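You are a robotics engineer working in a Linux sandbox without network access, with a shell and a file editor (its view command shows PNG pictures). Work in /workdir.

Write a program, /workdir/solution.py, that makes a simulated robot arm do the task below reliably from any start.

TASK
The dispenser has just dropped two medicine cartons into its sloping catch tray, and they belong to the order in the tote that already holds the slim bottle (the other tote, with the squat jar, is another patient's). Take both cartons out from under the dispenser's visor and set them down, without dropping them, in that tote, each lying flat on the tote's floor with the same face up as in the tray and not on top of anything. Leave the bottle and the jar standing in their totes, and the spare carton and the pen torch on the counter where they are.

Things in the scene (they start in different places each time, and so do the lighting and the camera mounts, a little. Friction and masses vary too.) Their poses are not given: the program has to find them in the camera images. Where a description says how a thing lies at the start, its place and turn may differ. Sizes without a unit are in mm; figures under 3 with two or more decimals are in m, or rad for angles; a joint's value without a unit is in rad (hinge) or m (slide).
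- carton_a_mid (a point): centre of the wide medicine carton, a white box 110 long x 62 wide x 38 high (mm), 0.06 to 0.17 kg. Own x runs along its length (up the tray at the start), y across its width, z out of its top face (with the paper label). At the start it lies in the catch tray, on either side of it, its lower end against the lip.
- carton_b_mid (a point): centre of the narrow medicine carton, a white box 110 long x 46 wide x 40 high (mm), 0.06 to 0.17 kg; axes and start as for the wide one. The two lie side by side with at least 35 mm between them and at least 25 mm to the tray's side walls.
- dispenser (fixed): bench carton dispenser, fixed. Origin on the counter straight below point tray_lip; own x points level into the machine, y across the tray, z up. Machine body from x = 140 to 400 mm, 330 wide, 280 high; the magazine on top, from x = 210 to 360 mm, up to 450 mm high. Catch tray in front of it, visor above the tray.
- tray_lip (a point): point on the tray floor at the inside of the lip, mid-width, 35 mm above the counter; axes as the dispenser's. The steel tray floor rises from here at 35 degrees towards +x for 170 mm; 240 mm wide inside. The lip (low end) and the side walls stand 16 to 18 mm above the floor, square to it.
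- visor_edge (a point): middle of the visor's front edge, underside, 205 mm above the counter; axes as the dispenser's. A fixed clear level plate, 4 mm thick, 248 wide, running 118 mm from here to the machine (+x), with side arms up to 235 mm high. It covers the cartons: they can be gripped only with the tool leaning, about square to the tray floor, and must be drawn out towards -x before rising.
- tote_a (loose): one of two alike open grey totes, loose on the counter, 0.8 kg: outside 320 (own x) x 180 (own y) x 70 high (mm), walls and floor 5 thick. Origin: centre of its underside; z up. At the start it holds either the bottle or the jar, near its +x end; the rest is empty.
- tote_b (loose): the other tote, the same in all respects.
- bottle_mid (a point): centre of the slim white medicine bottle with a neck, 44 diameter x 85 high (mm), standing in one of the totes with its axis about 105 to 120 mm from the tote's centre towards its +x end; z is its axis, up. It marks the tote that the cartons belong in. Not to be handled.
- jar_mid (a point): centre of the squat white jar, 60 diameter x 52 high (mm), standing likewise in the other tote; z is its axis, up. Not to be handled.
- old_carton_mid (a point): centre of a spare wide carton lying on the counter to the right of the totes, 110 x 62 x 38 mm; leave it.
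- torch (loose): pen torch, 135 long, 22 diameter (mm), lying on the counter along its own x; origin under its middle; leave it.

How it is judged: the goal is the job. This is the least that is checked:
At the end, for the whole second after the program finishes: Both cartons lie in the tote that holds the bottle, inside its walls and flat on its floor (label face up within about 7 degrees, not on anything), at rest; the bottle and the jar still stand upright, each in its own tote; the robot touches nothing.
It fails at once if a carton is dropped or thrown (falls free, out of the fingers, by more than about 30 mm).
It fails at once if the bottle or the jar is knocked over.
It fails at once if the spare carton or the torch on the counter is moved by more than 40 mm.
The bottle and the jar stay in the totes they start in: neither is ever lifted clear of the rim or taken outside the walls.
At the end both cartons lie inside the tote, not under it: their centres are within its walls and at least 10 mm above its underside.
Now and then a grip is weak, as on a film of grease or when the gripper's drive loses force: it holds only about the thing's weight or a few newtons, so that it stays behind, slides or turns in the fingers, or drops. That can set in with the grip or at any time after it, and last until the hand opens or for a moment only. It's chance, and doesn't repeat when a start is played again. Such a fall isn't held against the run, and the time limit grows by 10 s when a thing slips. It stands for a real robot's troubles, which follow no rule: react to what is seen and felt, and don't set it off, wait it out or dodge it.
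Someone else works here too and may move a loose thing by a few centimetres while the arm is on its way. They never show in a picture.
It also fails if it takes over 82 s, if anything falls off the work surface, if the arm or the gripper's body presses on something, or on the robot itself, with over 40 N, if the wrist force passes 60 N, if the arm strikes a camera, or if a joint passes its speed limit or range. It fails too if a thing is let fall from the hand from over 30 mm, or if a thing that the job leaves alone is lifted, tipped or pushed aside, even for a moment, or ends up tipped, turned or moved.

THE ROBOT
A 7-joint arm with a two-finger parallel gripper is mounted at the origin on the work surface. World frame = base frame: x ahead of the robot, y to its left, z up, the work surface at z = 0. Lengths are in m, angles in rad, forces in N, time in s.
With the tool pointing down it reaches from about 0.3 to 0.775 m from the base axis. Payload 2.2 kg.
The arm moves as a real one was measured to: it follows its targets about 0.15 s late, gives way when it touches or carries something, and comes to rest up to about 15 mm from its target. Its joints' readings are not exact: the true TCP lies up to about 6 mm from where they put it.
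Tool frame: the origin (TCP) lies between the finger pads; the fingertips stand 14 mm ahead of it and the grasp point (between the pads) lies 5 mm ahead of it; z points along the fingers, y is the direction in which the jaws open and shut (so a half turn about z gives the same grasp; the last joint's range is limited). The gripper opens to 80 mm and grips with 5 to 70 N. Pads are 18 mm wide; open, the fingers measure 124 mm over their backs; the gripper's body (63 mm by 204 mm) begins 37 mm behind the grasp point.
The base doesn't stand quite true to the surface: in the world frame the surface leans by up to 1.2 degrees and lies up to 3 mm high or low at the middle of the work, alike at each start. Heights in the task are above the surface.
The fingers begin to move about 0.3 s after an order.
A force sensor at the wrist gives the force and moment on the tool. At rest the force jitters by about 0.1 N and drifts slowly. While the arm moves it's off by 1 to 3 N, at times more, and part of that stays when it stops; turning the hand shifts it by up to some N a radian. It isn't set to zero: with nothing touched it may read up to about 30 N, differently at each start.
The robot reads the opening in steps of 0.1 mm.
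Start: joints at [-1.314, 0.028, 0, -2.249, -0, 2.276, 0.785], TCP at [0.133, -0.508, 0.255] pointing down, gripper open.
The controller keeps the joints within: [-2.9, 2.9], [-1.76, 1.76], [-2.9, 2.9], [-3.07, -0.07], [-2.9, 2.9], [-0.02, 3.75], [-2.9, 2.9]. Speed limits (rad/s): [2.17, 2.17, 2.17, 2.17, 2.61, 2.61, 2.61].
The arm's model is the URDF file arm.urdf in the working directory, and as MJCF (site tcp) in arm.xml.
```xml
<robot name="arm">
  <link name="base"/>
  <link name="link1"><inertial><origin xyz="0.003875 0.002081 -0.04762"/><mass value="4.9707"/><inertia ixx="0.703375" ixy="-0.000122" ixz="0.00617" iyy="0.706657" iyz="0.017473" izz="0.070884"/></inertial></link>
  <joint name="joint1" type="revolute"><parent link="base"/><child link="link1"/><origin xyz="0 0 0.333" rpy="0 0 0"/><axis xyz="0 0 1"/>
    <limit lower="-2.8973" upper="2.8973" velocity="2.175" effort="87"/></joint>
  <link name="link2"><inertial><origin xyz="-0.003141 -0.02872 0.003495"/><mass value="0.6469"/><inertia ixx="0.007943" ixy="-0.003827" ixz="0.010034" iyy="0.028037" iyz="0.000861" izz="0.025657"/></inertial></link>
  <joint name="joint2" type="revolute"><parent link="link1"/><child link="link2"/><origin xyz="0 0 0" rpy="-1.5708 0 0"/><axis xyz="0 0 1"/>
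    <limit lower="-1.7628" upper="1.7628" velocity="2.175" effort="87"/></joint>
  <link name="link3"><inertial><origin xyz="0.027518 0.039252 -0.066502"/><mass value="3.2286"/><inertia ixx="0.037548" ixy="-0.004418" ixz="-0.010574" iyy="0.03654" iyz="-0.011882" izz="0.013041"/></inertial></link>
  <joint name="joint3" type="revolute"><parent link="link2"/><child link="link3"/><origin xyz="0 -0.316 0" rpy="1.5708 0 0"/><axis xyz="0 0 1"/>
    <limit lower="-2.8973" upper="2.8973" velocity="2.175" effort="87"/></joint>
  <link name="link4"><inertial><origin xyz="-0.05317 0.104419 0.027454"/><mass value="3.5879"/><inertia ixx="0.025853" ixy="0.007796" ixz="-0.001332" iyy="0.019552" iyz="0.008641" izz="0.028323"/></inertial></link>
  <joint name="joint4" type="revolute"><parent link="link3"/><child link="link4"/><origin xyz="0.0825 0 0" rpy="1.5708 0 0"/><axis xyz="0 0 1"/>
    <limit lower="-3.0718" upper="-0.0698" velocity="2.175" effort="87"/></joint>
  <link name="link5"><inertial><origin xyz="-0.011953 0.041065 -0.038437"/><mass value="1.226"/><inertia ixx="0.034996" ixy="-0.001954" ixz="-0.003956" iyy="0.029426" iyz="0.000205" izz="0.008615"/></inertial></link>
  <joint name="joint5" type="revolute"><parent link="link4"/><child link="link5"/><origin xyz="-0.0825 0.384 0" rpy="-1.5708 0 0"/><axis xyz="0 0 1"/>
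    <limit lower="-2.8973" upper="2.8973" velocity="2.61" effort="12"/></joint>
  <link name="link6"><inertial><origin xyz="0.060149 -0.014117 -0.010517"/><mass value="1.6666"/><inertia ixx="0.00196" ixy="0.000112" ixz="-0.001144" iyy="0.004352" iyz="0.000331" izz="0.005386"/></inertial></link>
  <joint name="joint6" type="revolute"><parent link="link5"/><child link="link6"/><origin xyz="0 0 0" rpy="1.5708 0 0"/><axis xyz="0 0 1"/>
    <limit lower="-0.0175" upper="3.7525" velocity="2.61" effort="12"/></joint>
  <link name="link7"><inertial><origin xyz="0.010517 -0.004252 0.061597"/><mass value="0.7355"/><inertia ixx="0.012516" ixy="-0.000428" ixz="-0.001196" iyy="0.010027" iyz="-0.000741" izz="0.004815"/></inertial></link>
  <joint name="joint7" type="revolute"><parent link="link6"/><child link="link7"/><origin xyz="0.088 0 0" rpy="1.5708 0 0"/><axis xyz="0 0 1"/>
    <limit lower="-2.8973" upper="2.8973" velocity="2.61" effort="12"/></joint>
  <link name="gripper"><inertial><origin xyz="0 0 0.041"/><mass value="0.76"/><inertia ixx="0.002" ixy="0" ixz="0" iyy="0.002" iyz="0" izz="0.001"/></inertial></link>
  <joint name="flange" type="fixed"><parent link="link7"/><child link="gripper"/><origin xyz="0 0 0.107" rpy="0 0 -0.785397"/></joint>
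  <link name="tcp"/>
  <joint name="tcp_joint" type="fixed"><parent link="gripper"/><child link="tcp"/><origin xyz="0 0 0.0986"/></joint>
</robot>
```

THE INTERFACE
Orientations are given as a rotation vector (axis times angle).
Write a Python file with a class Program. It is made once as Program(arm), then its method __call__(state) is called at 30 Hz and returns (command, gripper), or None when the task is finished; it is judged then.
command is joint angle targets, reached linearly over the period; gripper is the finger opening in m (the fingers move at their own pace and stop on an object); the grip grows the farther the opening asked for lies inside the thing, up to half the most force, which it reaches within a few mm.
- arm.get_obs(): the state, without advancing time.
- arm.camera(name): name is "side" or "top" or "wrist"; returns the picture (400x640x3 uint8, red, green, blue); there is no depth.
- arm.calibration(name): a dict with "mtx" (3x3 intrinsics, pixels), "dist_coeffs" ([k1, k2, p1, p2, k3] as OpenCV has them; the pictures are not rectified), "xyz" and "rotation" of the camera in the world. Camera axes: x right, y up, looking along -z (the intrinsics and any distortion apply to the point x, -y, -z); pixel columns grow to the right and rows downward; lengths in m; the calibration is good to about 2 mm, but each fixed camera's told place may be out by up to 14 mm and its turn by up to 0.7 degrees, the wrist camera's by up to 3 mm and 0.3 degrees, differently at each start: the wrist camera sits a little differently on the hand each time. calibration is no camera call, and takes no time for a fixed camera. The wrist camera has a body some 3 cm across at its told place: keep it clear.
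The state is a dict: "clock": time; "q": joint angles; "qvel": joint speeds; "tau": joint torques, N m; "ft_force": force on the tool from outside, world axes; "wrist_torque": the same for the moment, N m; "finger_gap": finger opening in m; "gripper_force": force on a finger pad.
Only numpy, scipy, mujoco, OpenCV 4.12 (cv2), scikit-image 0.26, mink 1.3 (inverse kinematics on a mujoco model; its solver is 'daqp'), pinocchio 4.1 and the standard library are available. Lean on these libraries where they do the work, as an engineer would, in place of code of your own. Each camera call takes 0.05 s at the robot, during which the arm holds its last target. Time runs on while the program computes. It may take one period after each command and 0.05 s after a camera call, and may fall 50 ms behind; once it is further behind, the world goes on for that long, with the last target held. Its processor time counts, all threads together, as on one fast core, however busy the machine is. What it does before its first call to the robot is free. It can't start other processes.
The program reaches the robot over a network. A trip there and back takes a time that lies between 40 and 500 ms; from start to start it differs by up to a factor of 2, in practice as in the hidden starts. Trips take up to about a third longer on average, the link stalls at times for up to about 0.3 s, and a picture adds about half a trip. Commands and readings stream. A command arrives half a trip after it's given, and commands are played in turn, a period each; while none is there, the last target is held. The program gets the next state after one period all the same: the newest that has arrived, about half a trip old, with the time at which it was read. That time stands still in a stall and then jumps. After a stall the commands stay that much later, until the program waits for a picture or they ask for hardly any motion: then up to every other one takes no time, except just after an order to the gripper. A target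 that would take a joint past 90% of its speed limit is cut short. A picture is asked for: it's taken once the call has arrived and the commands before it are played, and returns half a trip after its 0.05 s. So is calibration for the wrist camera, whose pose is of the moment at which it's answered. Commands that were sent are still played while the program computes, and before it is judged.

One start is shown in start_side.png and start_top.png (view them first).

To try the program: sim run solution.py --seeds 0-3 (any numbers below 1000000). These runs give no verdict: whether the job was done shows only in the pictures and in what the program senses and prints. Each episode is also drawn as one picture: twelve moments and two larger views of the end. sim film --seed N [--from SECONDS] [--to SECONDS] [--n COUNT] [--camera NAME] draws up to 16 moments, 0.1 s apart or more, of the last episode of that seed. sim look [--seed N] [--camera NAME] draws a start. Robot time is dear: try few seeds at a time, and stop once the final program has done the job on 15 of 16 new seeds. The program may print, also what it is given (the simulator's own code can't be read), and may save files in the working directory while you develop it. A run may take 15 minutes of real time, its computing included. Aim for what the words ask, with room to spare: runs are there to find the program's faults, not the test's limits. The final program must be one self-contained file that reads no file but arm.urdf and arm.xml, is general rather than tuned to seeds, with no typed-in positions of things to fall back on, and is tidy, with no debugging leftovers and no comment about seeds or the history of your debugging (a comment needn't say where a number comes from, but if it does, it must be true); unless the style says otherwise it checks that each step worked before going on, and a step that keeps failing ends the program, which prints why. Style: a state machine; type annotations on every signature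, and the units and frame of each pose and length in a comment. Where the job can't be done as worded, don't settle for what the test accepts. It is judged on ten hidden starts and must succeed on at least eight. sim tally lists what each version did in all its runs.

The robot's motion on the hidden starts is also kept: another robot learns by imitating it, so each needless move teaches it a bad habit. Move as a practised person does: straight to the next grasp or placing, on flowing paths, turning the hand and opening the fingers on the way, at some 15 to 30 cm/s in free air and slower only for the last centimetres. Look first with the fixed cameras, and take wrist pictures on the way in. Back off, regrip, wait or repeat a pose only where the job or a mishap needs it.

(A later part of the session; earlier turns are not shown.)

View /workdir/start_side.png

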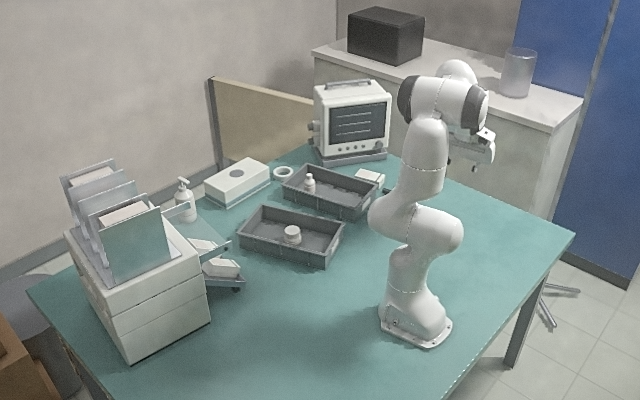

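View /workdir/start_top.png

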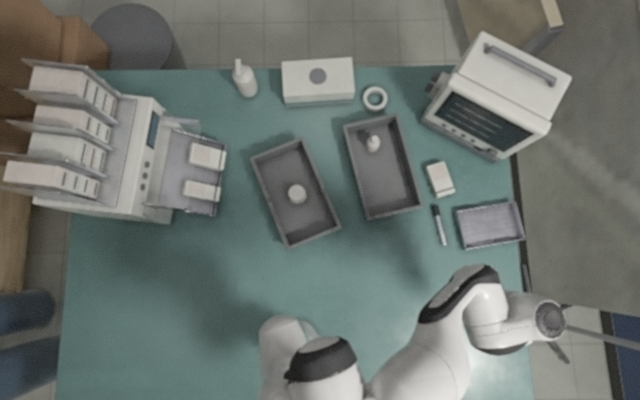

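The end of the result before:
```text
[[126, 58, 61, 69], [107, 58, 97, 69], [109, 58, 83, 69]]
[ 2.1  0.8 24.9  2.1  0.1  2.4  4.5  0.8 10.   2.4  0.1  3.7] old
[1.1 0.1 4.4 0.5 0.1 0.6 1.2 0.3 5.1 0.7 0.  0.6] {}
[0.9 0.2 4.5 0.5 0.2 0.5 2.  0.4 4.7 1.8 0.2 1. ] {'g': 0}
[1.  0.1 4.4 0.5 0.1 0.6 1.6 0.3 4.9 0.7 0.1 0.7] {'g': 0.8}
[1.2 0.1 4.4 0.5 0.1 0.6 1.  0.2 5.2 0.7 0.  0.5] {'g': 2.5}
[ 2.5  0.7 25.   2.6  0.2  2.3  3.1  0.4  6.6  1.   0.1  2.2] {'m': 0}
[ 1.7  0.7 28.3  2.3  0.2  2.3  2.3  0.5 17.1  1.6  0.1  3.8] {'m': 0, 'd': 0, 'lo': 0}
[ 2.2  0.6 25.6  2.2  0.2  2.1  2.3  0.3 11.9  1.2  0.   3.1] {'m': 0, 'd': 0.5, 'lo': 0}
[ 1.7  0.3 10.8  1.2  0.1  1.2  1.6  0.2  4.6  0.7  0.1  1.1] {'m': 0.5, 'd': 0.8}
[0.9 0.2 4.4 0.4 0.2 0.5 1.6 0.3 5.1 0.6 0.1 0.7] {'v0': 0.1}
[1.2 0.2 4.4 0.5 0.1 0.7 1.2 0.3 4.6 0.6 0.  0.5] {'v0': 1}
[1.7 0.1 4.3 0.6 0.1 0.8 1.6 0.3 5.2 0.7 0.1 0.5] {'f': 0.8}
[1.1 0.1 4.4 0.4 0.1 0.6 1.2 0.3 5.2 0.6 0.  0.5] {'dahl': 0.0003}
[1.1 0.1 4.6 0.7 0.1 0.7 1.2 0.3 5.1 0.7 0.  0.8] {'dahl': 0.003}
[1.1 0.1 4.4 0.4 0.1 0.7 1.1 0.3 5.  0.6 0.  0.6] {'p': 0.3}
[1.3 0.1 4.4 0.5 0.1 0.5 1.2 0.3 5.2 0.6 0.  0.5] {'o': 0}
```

```bash
cd /workdir; python3 - <<'E'
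s=open('src/d_motion.py').read()
a=s.index("# The arm's controller acts");b=s.index("class Waypoint")
s=s[:a]+'''# The arm's controller acts as springs and dampers in the joints and at the TCP. These values,
# in SI units, were fitted to how the arm follows its targets.
JOINT_STIFFNESS, JOINT_DAMPING = np.diag([38, 36, 48, 26, 45, 29, 10]), np.diag([4, 6.5, 4.5, 4.5, 4, 2, 0.9])
TCP_STIFFNESS, TCP_DAMPING = np.diag([640, 640, 640, 16, 16, 16]), np.diag([26, 26, 26, 2, 2, 2])
JOINT_FRICTION = np.array([0.78, 1.0, 0.67, 0.85, 1.05, 1.1, 0.5])  # N m
JOINT_BIAS = np.array([-0.2, -1.1, 0.0, 0.65, 0.2, 0.0, 0.0])  # N m


'''+s[b:]
s=s.replace('''    def solve(self''','''    def inertia_torque(self, q: Array, acceleration: Array) -> Array:
        self.arm.update(q)
        torque = np.zeros(7)
        mujoco.mj_makeM(self.model, self.arm.data)
        mujoco.mj_mulM(self.model, self.arm.data, torque, acceleration)
        return torque

    def solve(self''')
s=s[:s.index("class Servo")]+'''class Servo:
    """Turns wanted joint angles into targets that make up for the soft arm's lag and friction."""

    def __init__(self, kinematics: Kinematics, q: Array) -> None:
        self.kinematics = kinematics
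        self.wanted = deque([q] * 20, maxlen=20)  # the newest last; the arm is somewhere along these
        self.sliding = np.zeros(7)  # -1 to 1: the way each joint last moved
        self.sag = np.zeros(7)  # N m: the load that the model leaves out, learnt on the way

    def stop_at(self, q: Array) -> None:
        self.wanted.extend([q] * 20)
        self.sliding[:] = 0

    def target(self, wanted: Array, q: Array, qvel: Array, learn: bool) -> Array:
        step, last_step = wanted - self.wanted[-1], self.wanted[-1] - self.wanted[-2]
        self.wanted.append(wanted)
        jacobian = self.kinematics.jacobian(wanted)
        stiffness = JOINT_STIFFNESS + jacobian.T @ TCP_STIFFNESS @ jacobian
        damping = JOINT_DAMPING + jacobian.T @ TCP_DAMPING @ jacobian
        self.sliding += (np.sign(step) - self.sliding) * (1 - np.exp(-np.abs(step) / 0.001))
        if learn:  # straying from the recent path is an error; being late along it is not
            trail = np.array(self.wanted)[:-3]
            errors = np.linspace(trail[:-1], trail[1:], 9).reshape(-1, 7) - q
            error = errors[((errors @ stiffness) * errors).sum(1).argmin()]
            rate = 1.8 / (1 + (max(np.abs(qvel).max(), np.abs(step).max() / PERIOD) / 0.3) ** 2)
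            self.sag = np.clip(self.sag + rate * PERIOD * stiffness @ error, -2, 2)
        torque = (self.kinematics.inertia_torque(wanted, (step - last_step) / PERIOD ** 2) + damping @ step / PERIOD
                  + JOINT_FRICTION * self.sliding + JOINT_BIAS + self.sag)
        return wanted + np.linalg.solve(stiffness, torque)


'''
open('src/d_motion.py','w').write(s)
E
cat > dev/ba.py <<'E'
from lib import *
from scipy.optimize import least_squares
K=Kinematics();CV=np.diag([1,-1,-1,1]);EP=[]
def matches(v,e,T,reach=3):
    px,n=in_picture(v,e,T);st=span(reach,.1);line=px[:,None]+st[:,None]*n[:,None];r=contrast(v,line-n[:,None],line+n[:,None],e.cue[:,None]);b=r.argmax(1)
    ok=v.sees(px)&(r.max(1)>.03)&(abs(st[b])<1.5);return e.point[ok],line[np.arange(len(b)),b][ok],n[ok]
o=[]
for f in sorted(glob.glob('data/calib_*.pkl')):
    log,pics=pickle.load(open(f,'rb'));v=mkview(*pics[0][1:3]);c=counter_map(v);T=find_totes(v,c)
    for t in T:c[under_tote(t.pose,.005)]=1
    D=find_dispenser(v,c).pose;T=sorted([t.pose for t in T],key=lambda t:t[1,3])
    _,im,cal,st,_=pics[1];w=mkview(im,cal);tool=K.tool(st['q']);mount=inv(tool)@w.camera
    g=locate(w,pad_edges(st['finger_gap']),tool@pose(np.stack(grid(*[span(.004,.001)]*3),-1)),2,(.003,.003,.003,1e-5,1e-5,1e-5),1);mount=inv(g.pose)@tool@mount
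    obs=[];objs=[T[0],T[1],None,None]
    W=[p for p in pics[2:] if p[0]=='wrist']
    for i,(_,im,cal,st,n) in enumerate(W[:11]):
        tool=K.tool(st['q']);w=View(im,cal,tool@mount)
        for b in finger_bodies(.08):w.hide(transform(tool,b))
        I=big(im,1)
        if i<8:
            k=int(i>2);g=find_tote(w,T[k],5);print(i,p6(g.pose),round(g.support,2),abs(st['qvel']).max().round(3));draw(I,w,TOTE_EDGES,g.pose)
            if g.support>.8:obs.append((k,st,*matches(w,TOTE_EDGES,g.pose),w,abs(st['qvel']).max()))
        else:
            if i==8:D=find_tray(w,D).pose
            for k,sz in((2,WIDE_SIZE),(3,NARROW_SIZE)):
                e=carton_edges(sz);g=find_carton_in_tray(w,D,sz);g=fit_pose(w,e,g.pose,(.004,.004,.004,.02,.02,.05));print(i,k,p6(g.pose),round(g.support,2));draw(I,w,e,g.pose)
                if objs[k] is None:objs[k]=g.pose
                if g.support>.85 and np.linalg.norm((inv(objs[k])@g.pose)[:3,3])<.012:obs.append((k,st,*matches(w,e,g.pose),w,0))
        o.append(cv2.resize(I,None,fx=.6,fy=.6))
    EP.append((mount,objs,obs,pics))
cv2.imwrite('pics/z.png',tile(o,5))
def res(x,free,parts=False):
    r=[x[:7]/(.03 if free else 1e-6),x[7:10]/.003,x[10:13]/.01];P=[]
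    for i,(mount,objs,obs,_) in enumerate(EP):
        y=x[13+i*30:43+i*30];M=pose(x[7:10]+y[:3],x[10:13]+y[3:6])@mount;r+=[y[:3]/.0005,y[3:6]/.003,y[6:]/.05]
        for k,st,pt,px,n,w,sp in obs:
            w.camera=K.tool(st['q']+x[:7])@M;d=y[6+6*k:12+6*k];e=((w.project(transform(objs[k]@pose(d[:3],d[3:]),pt))-px)*n).sum(1);r.append(e/(3+60*sp));P.append(np.sqrt((e**2).mean()))
    return np.array(P) if parts else np.concatenate(r)
for free in(0,1):
    r=least_squares(res,np.zeros(13+30*len(EP)),args=(free,),x_scale=.01,loss='soft_l1');x=r.x;sd=np.sqrt(np.diag(np.linalg.inv(r.jac.T@r.jac)))
    print('free',free,np.degrees(x[:7]),np.degrees(sd[:7]),x[7:10]*1000,sd[7:10]*1000,np.degrees(x[10:13]),'\n',res(x,free,True).round(1))
    for i,(mount,objs,obs,pics) in enumerate(EP):
        y=x[13+i*30:43+i*30];O=[objs[k]@pose(y[6+6*k:9+6*k],y[9+6*k:12+6*k]) for k in range(4)];print(y[:3]*1000,np.degrees(y[3:6]))
        for k in range(4):print('   ',p6(O[k]),O[k][:3,2],p6(objs[k]))
        for p in pics:
            if p[0]=='touch1':print('touch',[(p6(inv(O[k])@K.tool(p[3]['q']+x[:7])@pose((0,0,.014)))[:3]-[0,0,h]) for k,h in((2,19),(3,20))])
E
OMP_NUM_THREADS=1 python3 dev/ba.py
```

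```text
0 [ 467.7 -232.     2.3  156.     0.2    0.4] 0.97 0.01
1 [ 474.1 -228.4    3.4  156.1    0.1    0.1] 0.69 0.002
2 [ 467.1 -228.7    1.4  156.     0.4    0.2] 1.0 0.015
3 [581.   40.3   3.8 157.5   0.4  -0.1] 0.97 0.019
4 [584.6  37.5   4.1 157.6   0.9   0. ] 0.88 0.027
5 [581.5  44.9   3.9 157.5   0.3   0.1] 1.0 0.09
6 [587.3  37.9   6.  157.2   0.5   0.3] 0.98 0.027
7 [580.   36.4   1.5 157.2   0.8   0.2] 0.98 0.021
8 2 [431.  401.5  87.2 101.2 -34.   -0.2] 0.88
8 3 [540.6 422.9  88.7 101.1 -35.5  -1.4] 0.94
9 2 [430.7 404.3  87.7 100.7 -35.1  -1.5] 0.98
9 3 [542.  424.2  89.9 100.9 -35.2  -2.1] 0.97
10 2 [429.4 404.8  84.1 100.6 -35.   -1. ] 0.96
10 3 [539.5 422.5  88.3 100.7 -35.4  -0.7] 1.0
0 [ 548.3 -282.9    2.     6.6   -0.3   -0.4] 0.93 0.01
1 [ 554.  -280.3    2.2    6.9   -0.5   -0.6] 0.84 0.012
2 [ 546.4 -279.4    0.4    6.8    0.1   -0.5] 0.93 0.013
3 [490.8 -19.    1.2  27.1   0.3  -0.3] 1.0 0.072
4 [493.8 -23.9   2.6  26.8  -0.1  -0.1] 0.86 0.02
5 [491.2 -18.9   2.9  26.8   0.6  -0.6] 1.0 0.127
6 [495.8 -25.4   4.6  26.7  -0.4  -0.9] 1.0 0.068
7 [488.6 -24.3  -0.3  26.5   0.1  -0.8] 0.93 0.009
8 2 [539.4 310.   85.8  68.9 -34.6  -0.7] 0.99
8 3 [650.4 266.2  87.8  69.  -35.1  -0.5] 1.0
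9 2 [540.  312.2  87.4  69.  -35.1  -0.7] 1.0
9 3 [650.6 267.5  89.8  68.8 -34.8  -0.7] 1.0
10 2 [538.3 310.7  85.1  69.2 -34.6  -0.9] 0.99
10 3 [648.2 267.2  87.2  69.  -34.6  -0.4] 1.0
free 0 [ 0.  0.  0. -0.  0. -0.  0.] [0.0001 0.0001 0.0001 0.0001 0.0001 0.0001 0.0001] [ 0.8531 -0.4907  6.6571] [0.6578 0.8643 1.0762] [0.2287 0.0133 1.1698] 
 [0.7 0.9 1.4 1.2 6.6 1.6 1.1 1.1 0.8 0.8 0.8 0.6 0.9 1.3 1.8 1.  1.8 1.2 3.8 2.5 1.2 1.1 1.6 0.9 1.  0.5 1.4]
[-0.0528  0.3091  0.1939] [ 0.0005 -0.0392 -0.0245]
    [ 468.3 -230.8   -4.2  154.9    0.7    0.5] [-0.0068  0.0128  0.9999] [ 454.6 -203.7   -0.   154.7   -0.    -0. ]
    [584.3  39.3  -3.  156.3   0.4   0. ] [-0.0054  0.0031  1.    ] [566.1  61.8   0.  155.9  -0.   -0. ]
    [431.4 408.6  80.6  99.2 -35.2  -1.4] [ 0.0682 -0.573   0.8167] [431.  401.5  87.2 101.2 -34.   -0.2]
    [541.  421.9  84.1  99.  -33.9  -0.6] [ 0.0781 -0.5528  0.8296] [540.6 422.9  88.7 101.1 -35.5  -1.4]
touch [array([-1. ,  1.1,  9.3]), array([ -0.2, 111.8,   4.1])]
touch [array([   2.6, -107.1,    9.7]), array([3.6, 3.6, 6. ])]
[ 0.0762 -0.3317 -0.1072] [0.0187 0.0405 0.0774]
    [ 550.4 -280.5   -6.3    5.7    0.7   -1.1] [0.0107 0.0208 0.9997] [ 559.4 -269.8    0.     5.4   -0.    -0. ]
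    [493.3 -21.   -3.6  25.6   0.5  -0.7] [0.0024 0.0144 0.9999] [502.7 -11.5   0.   25.5  -0.    0. ]
    [542.8 312.8  81.4  67.5 -34.4  -1. ] [-0.2316 -0.5149  0.8254] [539.4 310.   85.8  68.9 -34.6  -0.7]
    [650.  265.1  83.4  67.  -33.3   0.9] [-0.2005 -0.5108  0.836 ] [650.4 266.2  87.8  69.  -35.1  -0.5]
touch [array([-0.5, -6.3,  6.7]), array([ -0.4, 111.6,   1.4])]
touch [array([   3.1, -115.8,    7. ]), array([3.9, 2.2, 4.7])]
free 1 [-0.0477 -0.0021  0.0924 -0.1039  1.3842 -0.4866 -0.3928] [0.8367 0.2271 0.2313 0.1757 0.1154 0.135  0.5817] [ 0.199  -2.0414  0.8293] [0.7457 0.8803 1.4943] [-0.1571  0.0331 -0.0425] 
 [0.5 0.6 0.7 1.  1.3 0.8 1.  0.8 0.6 0.5 0.6 0.5 0.7 0.6 0.8 0.7 1.5 0.9 1.3 1.1 0.6 0.8 1.1 0.6 0.6 0.7 1.1]
[-0.4126  0.0195  0.1499] [-0.04    0.0326  0.0506]
    [ 467.7 -221.    -0.5  155.6   -0.3   -0.6] [-0.0002 -0.0115  0.9999] [ 454.6 -203.7   -0.   154.7   -0.    -0. ]
    [578.   46.4   1.9 157.   -0.4  -0.4] [ 0.0027 -0.0095  1.    ] [566.1  61.8   0.  155.9  -0.   -0. ]
    [429.7 409.   87.9  99.8 -36.   -1. ] [ 0.0837 -0.5825  0.8085] [431.  401.5  87.2 101.2 -34.   -0.2]
    [539.1 424.4  90.7  99.8 -35.3  -0.3] [ 0.0936 -0.5709  0.8157] [540.6 422.9  88.7 101.1 -35.5  -1.4]
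touch [array([-3.9,  2.2,  2.5]), array([ -3. , 112.9,  -2.3])]
touch [array([  -0.4, -106.1,    4.3]), array([0.4, 4.6, 0.8])]
[ 0.4248 -0.067  -0.1252] [ 0.0256 -0.0295 -0.055 ]
    [ 548.3 -270.5   -0.9    6.5    0.2    0.5] [ 0.0036 -0.008   1.    ] [ 559.4 -269.8    0.     5.4   -0.    -0. ]
    [489.8 -14.    1.2  26.4  -0.3   0.2] [-0.0039 -0.0056  1.    ] [502.7 -11.5   0.   25.5  -0.    0. ]
    [539.1 312.4  87.3  68.2 -35.   -0.4] [-0.2193 -0.53    0.8191] [539.4 310.   85.8  68.9 -34.6  -0.7]
    [647.5 267.2  88.4  67.8 -34.7   1.2] [-0.195  -0.5344  0.8224] [650.4 266.2  87.8  69.  -35.1  -0.5]
touch [array([-2.3, -6.4, -0.1]), array([ -2.3, 111.4,  -4.9])]
touch [array([   0.9, -116. ,    1.9]), array([ 1.6,  1.9, -0.2])]
```

```bash
cd /workdir; python3 - <<'E'
s=open('dev/calib.py').read()
s=s.replace("s.sv.target(q,st['q'])","s.sv.target(q,st['q'],st['qvel'],True)").replace("(-.1,0,.25,0,0,.45)","(-.02,0,.25,0,0,.45)").replace("wait=10","wait=12")
open('dev/calib.py','w').write(s)
s=open('dev/ba.py').read()
s=s.replace("x[7:10]/.003","x[7:10]/[.002,.0003,.002]")
s=s.replace("for free in(0,1):","ALL=EP\nfor EP in [[e] for e in ALL]+[ALL]:\n    free=1").replace("    for i,(mount,objs,obs,pics) in enumerate(EP):","    for i,(mount,objs,obs,pics) in enumerate(EP if len(EP)>1 else []):")
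s=s.replace("print(i,p6(g.pose),round(g.support,2),abs(st['qvel']).max().round(3));","").replace("print(i,k,p6(g.pose),round(g.support,2));","")
open('dev/ba.py','w').write(s)
E
python3 -c "import sys;sys.path.insert(0,'dev');import lib"; sim run dev/calib.py --seeds 4-5; export OMP_NUM_THREADS=1; python3 dev/t_trk.py | grep -v '^    ' | tail -26; python3 dev/ba.py
```

```text
seed 4: ran (32.98 s, 0.14 s of it while the program computed)
  peaks (forces smoothed over 0.04 s; joint_speed as a share of its limit): {'wrist_N': 5.42, 'joint_speed': 0.56}
seed 5: ran (33.28 s, 0.15 s of it while the program computed)
  peaks (forces smoothed over 0.04 s; joint_speed as a share of its limit): {'wrist_N': 10.29, 'joint_speed': 0.56}
seed 4 drawn, picture: /workdir/pics/film_23_4.png
seed 5 drawn, picture: /workdir/pics/film_23_5.png
2 run
[ 0.   1.8  0.8  0.  -0.1  0.2] [ 0.2  1.1  0.8 -0.1 -0.1  0.2] [ 0.7 -0.7  0.6 -0.3 -0.1  0.1] 0.01 0.002
[-4.8 -2.4 -1.7  1.1 -0.3  0.1] [-2.6 -2.4 -1.9 -0.5 -0.3  0. ] [-0.  -2.1  1.2 -0.7  0.   0.1] 0.037 0.013
[ 0.5 -0.6  0.9  0.9  0.  -0.2] [ 0.5 -0.5  0.8  1.   0.  -0.1] [ 0.5 -0.   0.4  1.   0.1 -0.1] 0.003 0.006
[ 1.3 -0.3 -1.3 -0.1 -0.1  0.1] [ 0.7 -0.1 -1.  -0.1 -0.1  0.1] [-1.5 -0.2 -0.7 -0.1 -0.1  0. ] 0.012 0.005
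[ 0.4 -0.1  0.2 -0.3  0.1 -0.2] [ 0.5 -0.1  0.1 -0.3  0.1 -0.2] [ 0.3  0.   0.3 -0.3  0.  -0.2] 0.008 0.004
[-2.1  0.3 -0.2  0.1 -0.2 -0.1] [-1.9  0.4 -0.3  0.1 -0.1 -0.1] [-1.5 -0.1 -0.5  0.1  0.  -0.1] 0.009 0.003
[ 1.8  1.8 -0.3 -0.   0.2 -0.1] [ 1.8  1.6 -0.3 -0.1  0.2  0. ] [ 1.1  1.4 -0.1 -0.1  0.1  0.1] 0.004 0.005
[-2.4 -0.7  0.3 -0.9 -0.1 -0.5] [-1.9 -0.1 -0.2  0.3  0.1 -0.3] [-1.3  1.3 -0.8  0.4  0.2 -0.3] 0.008 0.002
[ 1.  -0.1  1.2  0.2 -0.1 -0.3] [ 0.8 -0.   1.3  0.3 -0.1 -0.3] [-0.4  0.2  1.9  0.1  0.  -0.1] 0.015 0.008
[ 0.8 -0.1 -0.7 -0.1 -0.   0. ] [ 0.6  0.1 -0.6 -0.1 -0.  -0. ] [-0.3  0.7 -0.1 -0.3  0.   0. ] 0.012 0.001
[-0.2 -2.6 -0.7 -0.   0.1 -0.1] [ 0.  -2.6 -0.8 -0.   0.1 -0.1] [ 0.5 -2.7 -1.   0.   0.  -0.2] 0.007 0.004
[-1.1 -2.  -0.6 -0.1 -0.1  0.1] [-0.4 -1.3 -0.3 -0.  -0.   0.1] [ 0.3 -0.9 -0.1  0.   0.   0. ] 0.006 0.002
data/calib_1799226692772930906.pkl
path dev [1.5162 3.3425 5.0275 5.7268]
[-0.3  1.3 -0.2  0.1  0.1  0.1] [-0.1  1.1 -0.4 -0.   0.1  0.1] [ 0.  -0.7 -0.3 -0.3  0.  -0.1] 0.013 0.004
[-2.2 -1.5  0.2  0.6  0.   0.2] [-1.7 -1.3  0.2  0.   0.1  0.2] [-1.  -1.1  0.4 -0.1  0.1  0.2] 0.002 0.008
[ 0.5 -1.2  0.8  0.5  0.1 -0.2] [ 0.5 -1.   0.7  0.6  0.1 -0.2] [ 0.5 -0.2  0.4  0.7  0.1 -0.1] 0.006 0.01
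[-0.1  2.7 -0.7 -0.2 -0.  -0. ] [-0.6  2.5 -0.5 -0.2 -0.  -0. ] [-2.1  1.1 -0.7 -0.1  0.1  0.1] 0.021 0.006
[ 2.2  0.1 -0.5 -0.2  0.2  0. ] [ 2.2  0.  -0.6 -0.3  0.2 -0. ] [ 1.7 -0.4 -0.3 -0.3  0.   0. ] 0.011 0.007
[-2.2 -0.5 -0.2  0.1 -0.1 -0.1] [-2.  -0.5 -0.3  0.1 -0.  -0.1] [-1.7 -0.3 -0.4  0.1  0.  -0.1] 0.008 0.002
[ 1.2  2.1 -0.5 -0.1  0.1  0. ] [ 1.1  1.9 -0.5 -0.2  0.1  0.1] [ 1.   1.7 -0.4 -0.2  0.   0.1] 0.003 0.003
[-2.5  0.7  0.   0.3 -0.1 -0.3] [-2.2  1.  -0.3  0.4 -0.  -0.3] [-0.9  1.9 -0.2  0.5  0.  -0.1] 0.009 0.015
[0.2 1.4 0.3 0.4 0.  0. ] [0.3 1.1 0.3 0.5 0.  0.1] [0.2 1.8 0.2 0.3 0.  0.1] 0.015 0.004
[-0.9  0.4 -0.  -0.3  0.1  0.1] [-1.3  0.4 -0.1 -0.3  0.1  0.2] [-1.3  0.6  0.1 -0.3  0.1  0.1] 0.003 0.003
[-0.9 -1.1 -0.8  0.1 -0.2 -0.1] [-0.2 -0.7 -0.8  0.1 -0.1 -0.2] [ 0.1 -0.7 -0.7  0.1 -0.1 -0.2] 0.006 0.008
[-0.1 -1.8 -1.4  0.2 -0.3 -0.6] [ 0.5 -1.8 -1.3  0.2 -0.2 -0.6] [ 0.3  0.1 -0.8 -0.  -0.1 -0.7] 0.015 0.004
free 1 [ 0.1332  0.3085  0.1554 -0.1871  1.2604 -0.4702 -0.1808] [1.0905 0.4092 0.399  0.294  0.1592 0.182  0.5914] [-0.8031 -0.0828  0.5562] [0.9387 0.3091 1.6595] [ 0.1348  0.1805 -0.024 ] 
 [0.5 0.6 0.7 0.8 1.2 0.7 0.9 0.8 0.6 0.6 0.6 0.5 0.8]
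free 1 [-0.1174 -0.1545  0.0779 -0.0367  1.4711 -0.6343 -0.3986] [1.0512 0.2841 0.2875 0.2219 0.1731 0.1922 0.6136] [ 1.1018 -0.1405 -0.1724] [0.8228 0.3372 1.5279] [ 0.1229 -0.0912 -0.0347] 
 [0.6 0.8 0.8 1.3 1.  1.6 1.1 0.7 0.7 1.1 0.5 0.6 0.6 1.1]
free 1 [ 0.2205 -0.0953 -0.291   0.093   1.1901 -0.7231  0.6584] [1.0785 0.4594 0.3371 0.1977 0.0757 0.1514 0.5965] [-0.6361 -0.0068  0.4982] [0.7134 0.2839 1.0439] [-0.041   0.1962  0.0685] 
 [0.5 0.7 0.6 0.7 0.7 0.5 0.5 0.6 0.5 0.7 0.5 0.7 0.5 0.7]
free 1 [ 0.5327 -0.025  -0.4249  0.0813  1.2447 -0.7104  0.5994] [1.1074 0.2057 0.2897 0.2042 0.0955 0.1391 0.6016] [-0.1149  0.0011  0.3509] [0.8556 0.2906 1.1426] [0.0006 0.0474 0.0633] 
 [0.8 0.5 0.5 0.9 0.7 0.7 0.3 1.3 0.6 0.5 0.4 0.5 0.4]
free 1 [ 0.2731 -0.0538 -0.071   0.0065  1.1952 -0.6057  0.2901] [0.6341 0.1187 0.1513 0.1031 0.05   0.071  0.5707] [-0.144  -0.2241  0.8757] [0.4627 0.3345 0.7142] [0.0298 0.1025 0.0307] 
 [0.5 0.6 0.6 0.8 2.7 0.8 0.8 0.8 0.6 0.5 0.7 0.5 0.9 0.6 0.8 0.7 1.2 0.8 2.5 1.3 0.5 0.7 1.2 0.5 0.6 0.7 1.2 0.5 0.7 0.6 0.7 0.7 0.5 0.5 0.6 0.5 0.7 0.5 0.7 0.6 0.7 0.8 0.5 0.5 1.  0.8 0.7 0.3 1.5
 0.4 0.6 0.3 0.5 0.3]
[-0.2814 -0.0744  0.1027] [ 0.0182  0.0396 -0.1595]
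    [ 467.9 -221.4    0.7  155.3   -0.    -0.5] [-0.0032 -0.0084  1.    ] [ 454.6 -203.7   -0.   154.7   -0.    -0. ]
    [578.4  46.5   2.8 156.8  -0.2  -0.4] [ 0.0009 -0.0082  1.    ] [566.1  61.8   0.  155.9  -0.   -0. ]
    [427.9 410.5  88.9  99.6 -35.9  -1. ] [ 0.0798 -0.5805  0.8104] [431.  401.5  87.2 101.2 -34.   -0.2]
    [537.2 425.4  91.9  99.6 -35.1  -0.2] [ 0.0915 -0.5676  0.8182] [540.6 422.9  88.7 101.1 -35.5  -1.4]
touch [array([-3.9,  0.9,  2.5]), array([ -3. , 111.4,  -2.6])]
touch [array([  -0. , -107.2,    3.8]), array([0.8, 3.3, 0.3])]
[ 0.5403 -0.3683 -0.1446] [ 0.0936  0.0023 -0.2651]
    [ 548.9 -270.7   -0.1    6.3    0.3    0.3] [ 0.0059 -0.0042  1.    ] [ 559.4 -269.8    0.     5.4   -0.    -0. ]
    [490.2 -13.5   1.9  26.1  -0.4   0.2] [-0.0051 -0.0065  1.    ] [502.7 -11.5   0.   25.5  -0.    0. ]
    [538.2 315.3  88.5  68.  -34.9  -0.4] [-0.2217 -0.528   0.8198] [539.4 310.   85.8  68.9 -34.6  -0.7]
    [646.4 269.5  89.7  67.6 -34.5   1.2] [-0.1964 -0.5322  0.8236] [650.4 266.2  87.8  69.  -35.1  -0.5]
touch [array([-2.5, -7.4,  0. ]), array([ -2.3, 110.4,  -4.9])]
touch [array([   1.2, -116.9,    1.7]), array([ 1.9,  1. , -0.5])]
[-0.1885 -0.0294  0.105 ] [-0.0524  0.012   0.209 ]
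    [ 488.6 -278.7    0.6   18.9   -0.2    0.5] [ 0.0003 -0.0099  1.    ] [ 473.6 -276.7   -0.    18.     0.     0. ]
    [567.6  50.1   3.1 114.2  -0.4   0.1] [ 0.0038 -0.0055  1.    ] [555.4  46.6  -0.  113.2   0.   -0. ]
    [579.  322.9  88.8  79.2 -35.5   0.3] [-0.104  -0.571   0.8143] [580.8 318.3  87.5  81.  -34.9  -0.9]
    [473.7 341.5  89.9  79.1 -34.6   0.9] [-0.0915 -0.5611  0.8227] [475.3 337.8  85.6  80.5 -35.4  -0.9]
touch [array([ -5.6, 105.3,   2.4]), array([-5.4, -1.4,  0.1])]
touch [array([-2.1, -4.7,  1.3]), array([  -1.7, -111.4,    0.3])]
[ 0.0458 -0.1012 -0.0143] [-0.0494 -0.0452  0.203 ]
    [ 589.9 -308.7    0.7    2.6    0.1    0.4] [ 0.002  -0.0069  1.    ] [ 581.  -310.2   -0.     1.8    0.    -0. ]
    [541.9 -90.2   1.7   4.1  -0.    0.2] [-0.0005 -0.0038  1.    ] [537.5 -94.3  -0.    3.6   0.   -0. ]
    [443.3 316.9  88.3  42.3 -34.8   0.2] [-0.4201 -0.3872  0.8207] [442.6 308.1  89.6  44.8 -33.   -0.3]
    [522.5 230.7  87.6  42.1 -35.2   0.6] [-0.4203 -0.3954  0.8167] [524.4 226.9  90.1  43.9 -34.9  -0.8]
touch [array([-3.5, -0.2,  0.7]), array([ -3.8, 117. ,  -0.4])]
touch [array([  -1.1, -110.4,    2.1]), array([-1. ,  6.7,  1.6])]
```

```bash
cd /workdir; python3 - <<'E'
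s=open('src/d_motion.py').read()
s=s.replace('''# What to add to the joint readings to get the true angles (rad).
JOINT_OFFSETS = np.zeros(7)''','''# What to add to the joint readings to get the true angles (rad), from wrist pictures of the same
# things taken in many postures.
JOINT_OFFSETS = np.radians([0, 0, 0, 0, 1.2, -0.6, 0.3])''')
open('src/d_motion.py','w').write(s)
s=open('src/b_vision.py').read()
s=s.replace("right = [((-0.0099, y, 0.0100), (-0.0057, y, 0.0116)), ((0.0088, y + 0.001, 0.0095), (0.0088, y + 0.006, 0.0095))]",
"right = [((-0.0099, y, 0.0108), (-0.0057, y, 0.0124)),\n             ((0.0088, y + 0.001, 0.0103), (0.0088, y + 0.006, 0.0103))]")
a=s.index("def locate(");b=s.index("# ------",a)
s=s[:a]+'''def promising_fits(view: View, edges: Edges, candidates: Array, blur: int, spread: Sequence[float],
                   tries: int = 3) -> list[Fit]:
    """Fits from the few best, and distinct, candidate poses; the best supported comes first."""
    sparse = Edges(*(column[::2] for column in edges))
    scores = edge_scores(view, sparse, candidates, blur)
    fits = []
    for _ in range(tries):
        start = candidates[scores.argmax()]
        fits.append(fit_pose(view, edges, start, spread, (blur + 3, 4, 3, 2)))
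        scores[np.linalg.norm(candidates[:, :3] - start[:3], axis=1) @ (0.03, 0.03, 0, 1) < 0.008] = -1
    return sorted(fits, key=lambda fit: -fit.support)


'''+s[b:]
a=s.index("def tray_edges");b=s.index("def dispenser_edges")
s=s[:a]+s[b:]
s=s.replace("tray_edges(), dispenser_edges()","edges_of(tray_segments(), 0.005), dispenser_edges()")
s=s.replace("    return locate(view, DISPENSER_EDGES, np.concatenate([guess @ around for guess in guesses]), 2, ON_COUNTER)","    candidates = np.concatenate([guess @ around for guess in guesses])\n    return promising_fits(view, DISPENSER_EDGES, candidates, 2, ON_COUNTER)[0]")
s=s.replace('''    return edges_of(loop(rectangle(size / 2, z), rim) + stripe, 0.005)''','''    return edges_of(loop(rectangle(size / 2, z), Cue.EITHER) + 2 * stripe, 0.005)''').replace("size: Array, rim: Cue = Cue.EITHER","size: Array").replace('''"""A carton's top face and its stripe."""''','''"""A carton's top face and its stripe, which is the surest mark and counts double."""''')
a=s.index("def find_tray(")
s=s[:a]+'''def find_hand(view: View, tool: Array, opening: float) -> Fit:
    """Where the hand really is in the wrist picture, which tells how the camera sits on it."""
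    around = pose(np.stack(grid(*[span(0.004, 0.001)] * 3), -1))
    return promising_fits(view, pad_edges(opening), tool @ around, 2, [0.003] * 3 + [1e-5] * 3, 1)[0]


def find_tray(view: View, guess: Array) -> Fit:
    """The dispenser's pose, from a guess that may be off by a few centimetres."""
    around = level_pose(*grid(span(0.036, 0.004), span(0.036, 0.004), span(0.05, 0.025), span(0.004, 0.004)))
    return promising_fits(view, TRAY_EDGES, guess @ around, 3, (0.01, 0.01, 0.004, 0.006, 0.006, 0.03))[0]


def find_cartons_in_tray(view: View, dispenser: Array, sizes: Sequence[Array]) -> Sequence[Fit]:
    """The poses of the given cartons, each in a place of its own."""
    tray = dispenser @ TRAY
    options = []
    for size in sizes:
        x, y, yaw = grid(np.arange(-0.003, 0.01, 0.003), span(TRAY_HALF_WIDTH - size[1] / 2, 0.002), span(0.15, 0.05))
        candidates = tray @ level_pose(x + size[0] / 2, y, yaw, size[2] / 2)
        options.append(promising_fits(view, carton_edges(size), candidates, 3,
                                      (0.004, 0.004, 0.002, 0.006, 0.006, 0.05), 5))

    def merit(fits: Sequence[Fit]) -> float:
        clash = len(fits) == 2 and abs((inv(fits[0].pose) @ fits[1].pose)[1, 3]) < 0.05
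        return sum(fit.support for fit in fits) - clash

    return max(product(*options), key=merit)


def find_tote(view: View, guess: Array, blur: int) -> Fit:
    """A tote's pose, from a guess that may be off by several centimetres."""
    around = level_pose(*grid(span(0.066, 0.006), span(0.066, 0.006), span(0.2, 0.05)))
    spread = (0.01, 0.01, 0.003, 0.007, 0.007, 0.05)
    outline = Edges(*(column[TOTE_EDGES.cue == Cue.TEALER] for column in TOTE_EDGES))
    fits = promising_fits(view, outline, guess @ around, blur, spread)
    return max((fit_pose(view, TOTE_EDGES, fit.pose, spread, (4, 3, 2)) for fit in fits), key=lambda fit: fit.support)


def find_held_carton(view: View, tool: Array, size: Array, expected: Array) -> Fit:
    """A held carton's pose. Between the pads it can only have slid, or turned about the tool's y.

    expected: its pose in the tool's frame.
    """
    x, z, pitch = grid(span(0.016, 0.002), np.arange(-0.004, 0.013, 0.004), span(0.8, 0.08))
    slips = pose(np.c_[x, 0 * x, z], np.c_[0 * x, pitch, 0 * x])
    return promising_fits(view, carton_edges(size), tool @ slips @ expected, 5,
                          (0.003, 0.001, 0.003, 0.01, 0.06, 0.015), 4)[0]


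'''
open('src/b_vision.py','w').write(s)
E
cat > dev/t_w.py <<'E'
from lib import *
import time
K=Kinematics();o=[]
for f in sorted(glob.glob('data/scout_*.pkl'))+sorted(glob.glob('data/calib_*.pkl')):
    log,pics=pickle.load(open(f,'rb'))
    if log[-1][1][6]<0:continue
    v=mkview(*pics[0][1:3]);c=counter_map(v);T=find_totes(v,c)
    for t in T:c[under_tote(t.pose,.005)]=1
    D=find_dispenser(v,c);print('top',p6(D.pose))
    W=[p for p in pics if p[0]=='wrist'];im,cal,st=W[0][1:4];w=mkview(im,cal);tool=K.tool(st['q']);mount=inv(find_hand(w,tool,st['finger_gap']).pose)@w.camera
    for p in (W[2:] if 'scout' in f else W[9:12]):
        im,cal,st=p[1:4];tool=K.tool(st['q']+JOINT_OFFSETS);w=View(im,cal,tool@mount)
        for b in finger_bodies(.08):w.hide(transform(tool,b))
        im=big(im,1);t0=time.process_time()
        g=find_tray(w,D.pose);draw(im,w,TRAY_EDGES,g.pose);print(' tray',p6(g.pose),round(g.support,2),round(time.process_time()-t0,2))
        for sz,h in zip((WIDE_SIZE,NARROW_SIZE),find_cartons_in_tray(w,g.pose,(WIDE_SIZE,NARROW_SIZE))):
            draw(im,w,carton_edges(sz),h.pose,(255,0,0));print('     ',p6(inv(g.pose@TRAY)@h.pose),p6(h.pose),round(h.support,2),round(time.process_time()-t0,2))
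E
OMP_NUM_THREADS=1 python3 dev/t_w.py
```

```text
top [593.6 264.    0.   66.    0.   -0. ]
 tray [579.3 260.6   5.4  67.   -0.    0. ] 0.97 0.05
      [55.4 59.5 19.7  0.4  0.1  0.1] [537.9 315.1  88.3  67.4 -35.   -0.1] 1.0 0.13
      [ 56.4 -59.5  18.3   0.1  -0.1   0.1] [648.  270.1  87.8  67.1 -35.1   0.1] 0.99 0.13
 tray [579.5 261.1   5.   67.2   0.    0.1] 0.94 0.05
      [55.6 59.1 19.4  0.2 -0.2  0. ] [538.4 315.7  87.8  67.4 -35.2  -0. ] 0.99 0.14
      [ 56.2 -60.5  18.4  -0.2  -0.1  -0. ] [649.1 270.4  87.2  66.9 -35.1   0.2] 0.98 0.15
 tray [585.  265.    0.3  67.1   0.    0. ] 0.89 0.05
      [57.2 67.8 18.6 -0.2 -0.  -0.1] [536.7 324.7  83.3  66.8 -35.    0.1] 1.0 0.14
      [ 54.3 -56.4  26.2   0.2  -0.4   0. ] [648.5 270.2  87.9  67.3 -35.4  -0. ] 0.99 0.14
top [460.  343.    0.   50.1   0.   -0. ]
 tray [446.2 341.9   7.5  51.4  -0.2   0. ] 1.0 0.05
      [ 55.6 -54.9  18.5  -0.3   0.4  -0.1] [510.8 334.8  89.5  51.  -34.8   0.2] 1.0 0.13
      [57.3 62.5 15.  -0.3 -0.1 -0.3] [421.1 410.6  87.8  51.1 -35.3  -0. ] 0.99 0.14
 tray [448.1 352.8  -0.1  51.6  -0.1   0.1] 0.78 0.05
      [ 54.  -62.4  26.5  -0.2  -0.   -0.3] [515.  336.5  87.5  51.3 -35.2  -0.1] 0.99 0.13
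      [54.7 57.2 26.6  0.2 -0.3  0. ] [421.7 411.2  88.3  51.7 -35.5   0. ] 0.93 0.13
 tray [450.3 344.    3.7  51.3  -0.   -0. ] 0.95 0.05
      [ 55.6 -53.8  21.2   0.   -0.6   0.1] [513.2 336.5  88.   51.4 -35.6   0. ] 0.94 0.13
      [55.9 67.4 20.6  0.3 -0.   0. ] [418.9 412.7  87.7  51.7 -35.1  -0.2] 1.0 0.13
top [479.7 396.    0.   98.3   0.   -0. ]
 tray [479.3 392.1  -3.8  99.4  -0.1   0.1] 0.78 0.05
      [54.4 49.7 28.  -0.1 -0.1  0.1] [425.8 412.   85.5  99.1 -35.2   0.3] 0.84 0.13
      [ 56.2 -67.5  23.6  -0.3  -0.1  -0.1] [540.7 435.   82.7  98.9 -35.2   0.2] 0.8 0.13
 tray [483.8 388.7   0.1  99.4  -0.1   0.1] 0.87 0.05
      [54.4 52.  27.3 -0.  -0.5 -0.1] [428.  408.5  88.8  99.3 -35.7   0.1] 0.99 0.14
      [ 54.5 -61.6  27.4  -0.4  -0.2  -0.5] [540.  427.2  88.8  98.8 -35.4  -0.1] 0.98 0.14
 tray [491.8 385.8   3.8  99.1  -0.    0. ] 0.94 0.05
      [55.3 62.5 20.3  0.6 -0.1  0.1] [424.8 409.1  87.2  99.7 -35.1  -0.3] 0.99 0.13
      [ 55.  -52.1  24.3   0.2  -0.7  -0.1] [538.3 424.8  90.3  99.3 -35.7  -0.2] 0.99 0.14
top [479.7 396.    0.   98.3   0.   -0. ]
 tray [489.5 381.2   8.   99.3  -0.3   0. ] 1.0 0.05
      [55.5 55.6 18.2  0.3  0.2  0.1] [429.2 406.4  89.9  99.6 -35.1  -0. ] 0.91 0.13
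      [ 55.8 -54.7  19.1  -0.2  -0.1  -0. ] [538.1 423.9  90.8  99.  -35.3   0.2] 0.95 0.13
 tray [484.4 388.3  -0.   99.4  -0.1   0.1] 0.78 0.05
      [54.1 52.1 27.4  0.  -0.5 -0.1] [428.6 407.8  88.7  99.3 -35.6  -0. ] 0.98 0.13
      [ 54.4 -61.7  27.3  -0.1  -0.3  -0.5] [540.8 426.7  88.5  99.1 -35.4  -0.2] 0.98 0.14
 tray [489.1 382.1   7.5  99.3  -0.2   0.1] 0.93 0.05
      [56.4 56.1 15.7  0.2 -0.2 -0.3] [427.9 409.5  87.9  99.4 -35.4  -0.3] 0.97 0.13
      [ 56.1 -54.8  19.    0.   -0.4  -0. ] [537.6 425.2  90.3  99.3 -35.6   0.1] 0.99 0.14
top [593.6 264.    0.   66.    0.   -0. ]
 tray [580.1 259.4   5.3  67.   -0.   -0. ] 1.0 0.05
      [55.6 59.3 19.3  0.3 -0.1  0.1] [538.9 314.3  88.   67.3 -35.1  -0.1] 0.99 0.13
      [ 56.2 -59.7  18.5   0.   -0.2   0.1] [648.8 268.6  87.8  67.  -35.2   0. ] 1.0 0.13
 tray [579.7 260.1   5.   67.1   0.    0.1] 0.94 0.05
      [55.7 59.1 19.4  0.1 -0.4  0. ] [538.8 314.9  87.9  67.2 -35.4   0.1] 1.0 0.13
      [ 56.3 -60.4  18.5  -0.2  -0.1   0.1] [649.3 269.2  87.3  66.8 -35.1   0.3] 0.99 0.13
 tray [579.1 261.4   5.8  67.3  -0.2   0.1] 0.92 0.05
      [55.6 58.7 19.3  0.4 -0.1  0.1] [538.3 315.5  88.6  67.7 -35.2  -0. ] 0.99 0.14
      [ 56.  -59.3  18.7   0.1  -0.    0. ] [647.4 270.7  88.2  67.4 -35.2   0.1] 1.0 0.14
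top [511.9 288.7  -0.   77.5  -0.   -0. ]
 tray [522.3 295.1   7.   79.3  -0.2  -0.1] 0.97 0.06
      [ 56.1 -51.6  17.2  -0.1  -0.1   0.1] [579.6 320.7  88.5  79.2 -35.2   0. ] 0.98 0.14
      [56.5 55.  17.7 -0.1 -0.1 -0.1] [474.7 340.6  88.9  79.2 -35.3  -0.1] 0.99 0.15
 tray [522.1 296.2   6.8  79.2  -0.3  -0.1] 0.93 0.06
      [ 56.  -52.3  17.4  -0.1  -0.2   0.1] [580.  321.3  88.4  79.1 -35.5   0. ] 0.99 0.15
      [56.2 54.8 18.1 -0.  -0.2 -0. ] [474.8 341.2  88.9  79.2 -35.5  -0.1] 0.97 0.15
 tray [522.6 295.4   6.5  79.4  -0.2   0. ] 1.0 0.05
      [ 56.1 -51.1  17.4  -0.1  -0.3  -0.1] [579.4 321.   88.   79.3 -35.5   0. ] 0.99 0.14
      [54.9 53.7 21.7 -0.7  0.3 -0. ] [475.8 337.   90.9  78.6 -34.9   0.5] 0.99 0.14
top [454.4 245.    0.   41.2   0.   -0. ]
 tray [453.4 251.6   5.9  42.   -0.2   0.1] 1.0 0.05
      [56.6 54.1 16.6  0.1  0.  -0.1] [444.5 316.2  87.2  42.  -35.1  -0.1] 0.94 0.14
      [ 56.4 -62.7  17.7   0.1   0.1   0. ] [522.  228.7  87.7  42.  -35.1   0.1] 0.94 0.14
 tray [454.5 253.    5.1  42.   -0.4   0.1] 1.0 0.05
      [56.1 53.8 18.2  0.1 -0.1  0. ] [444.6 316.3  87.5  42.1 -35.4   0.1] 0.96 0.14
      [ 56.2 -63.9  17.9   0.1   0.1   0.2] [523.6 229.1  87.2  42.1 -35.3   0.2] 0.99 0.14
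 tray [453.9 251.2   5.9  42.1  -0.2   0.1] 1.0 0.05
      [55.9 54.9 17.6  0.2  0.1 -0.1] [443.6 315.6  87.6  42.2 -35.1  -0. ] 1.0 0.14
      [ 56.6 -62.5  16.9   0.2  -0.   -0. ] [522.9 229.   87.2  42.2 -35.2   0. ] 1.0 0.14
```

```bash
cd /workdir; cat >> dev/t_w.py <<'E'
        if g.support<.9:
            t=cv2.cvtColor(np.clip(w.teal*600+60,0,255).astype('u1'),8);draw(t,w,TRAY_EDGES,g.pose);o+=[im,t]
cv2.imwrite('pics/z.png',tile(o[:8],2))
E
OMP_NUM_THREADS=1 python3 dev/t_w.py >/dev/null
```

View /workdir/pics/z.png

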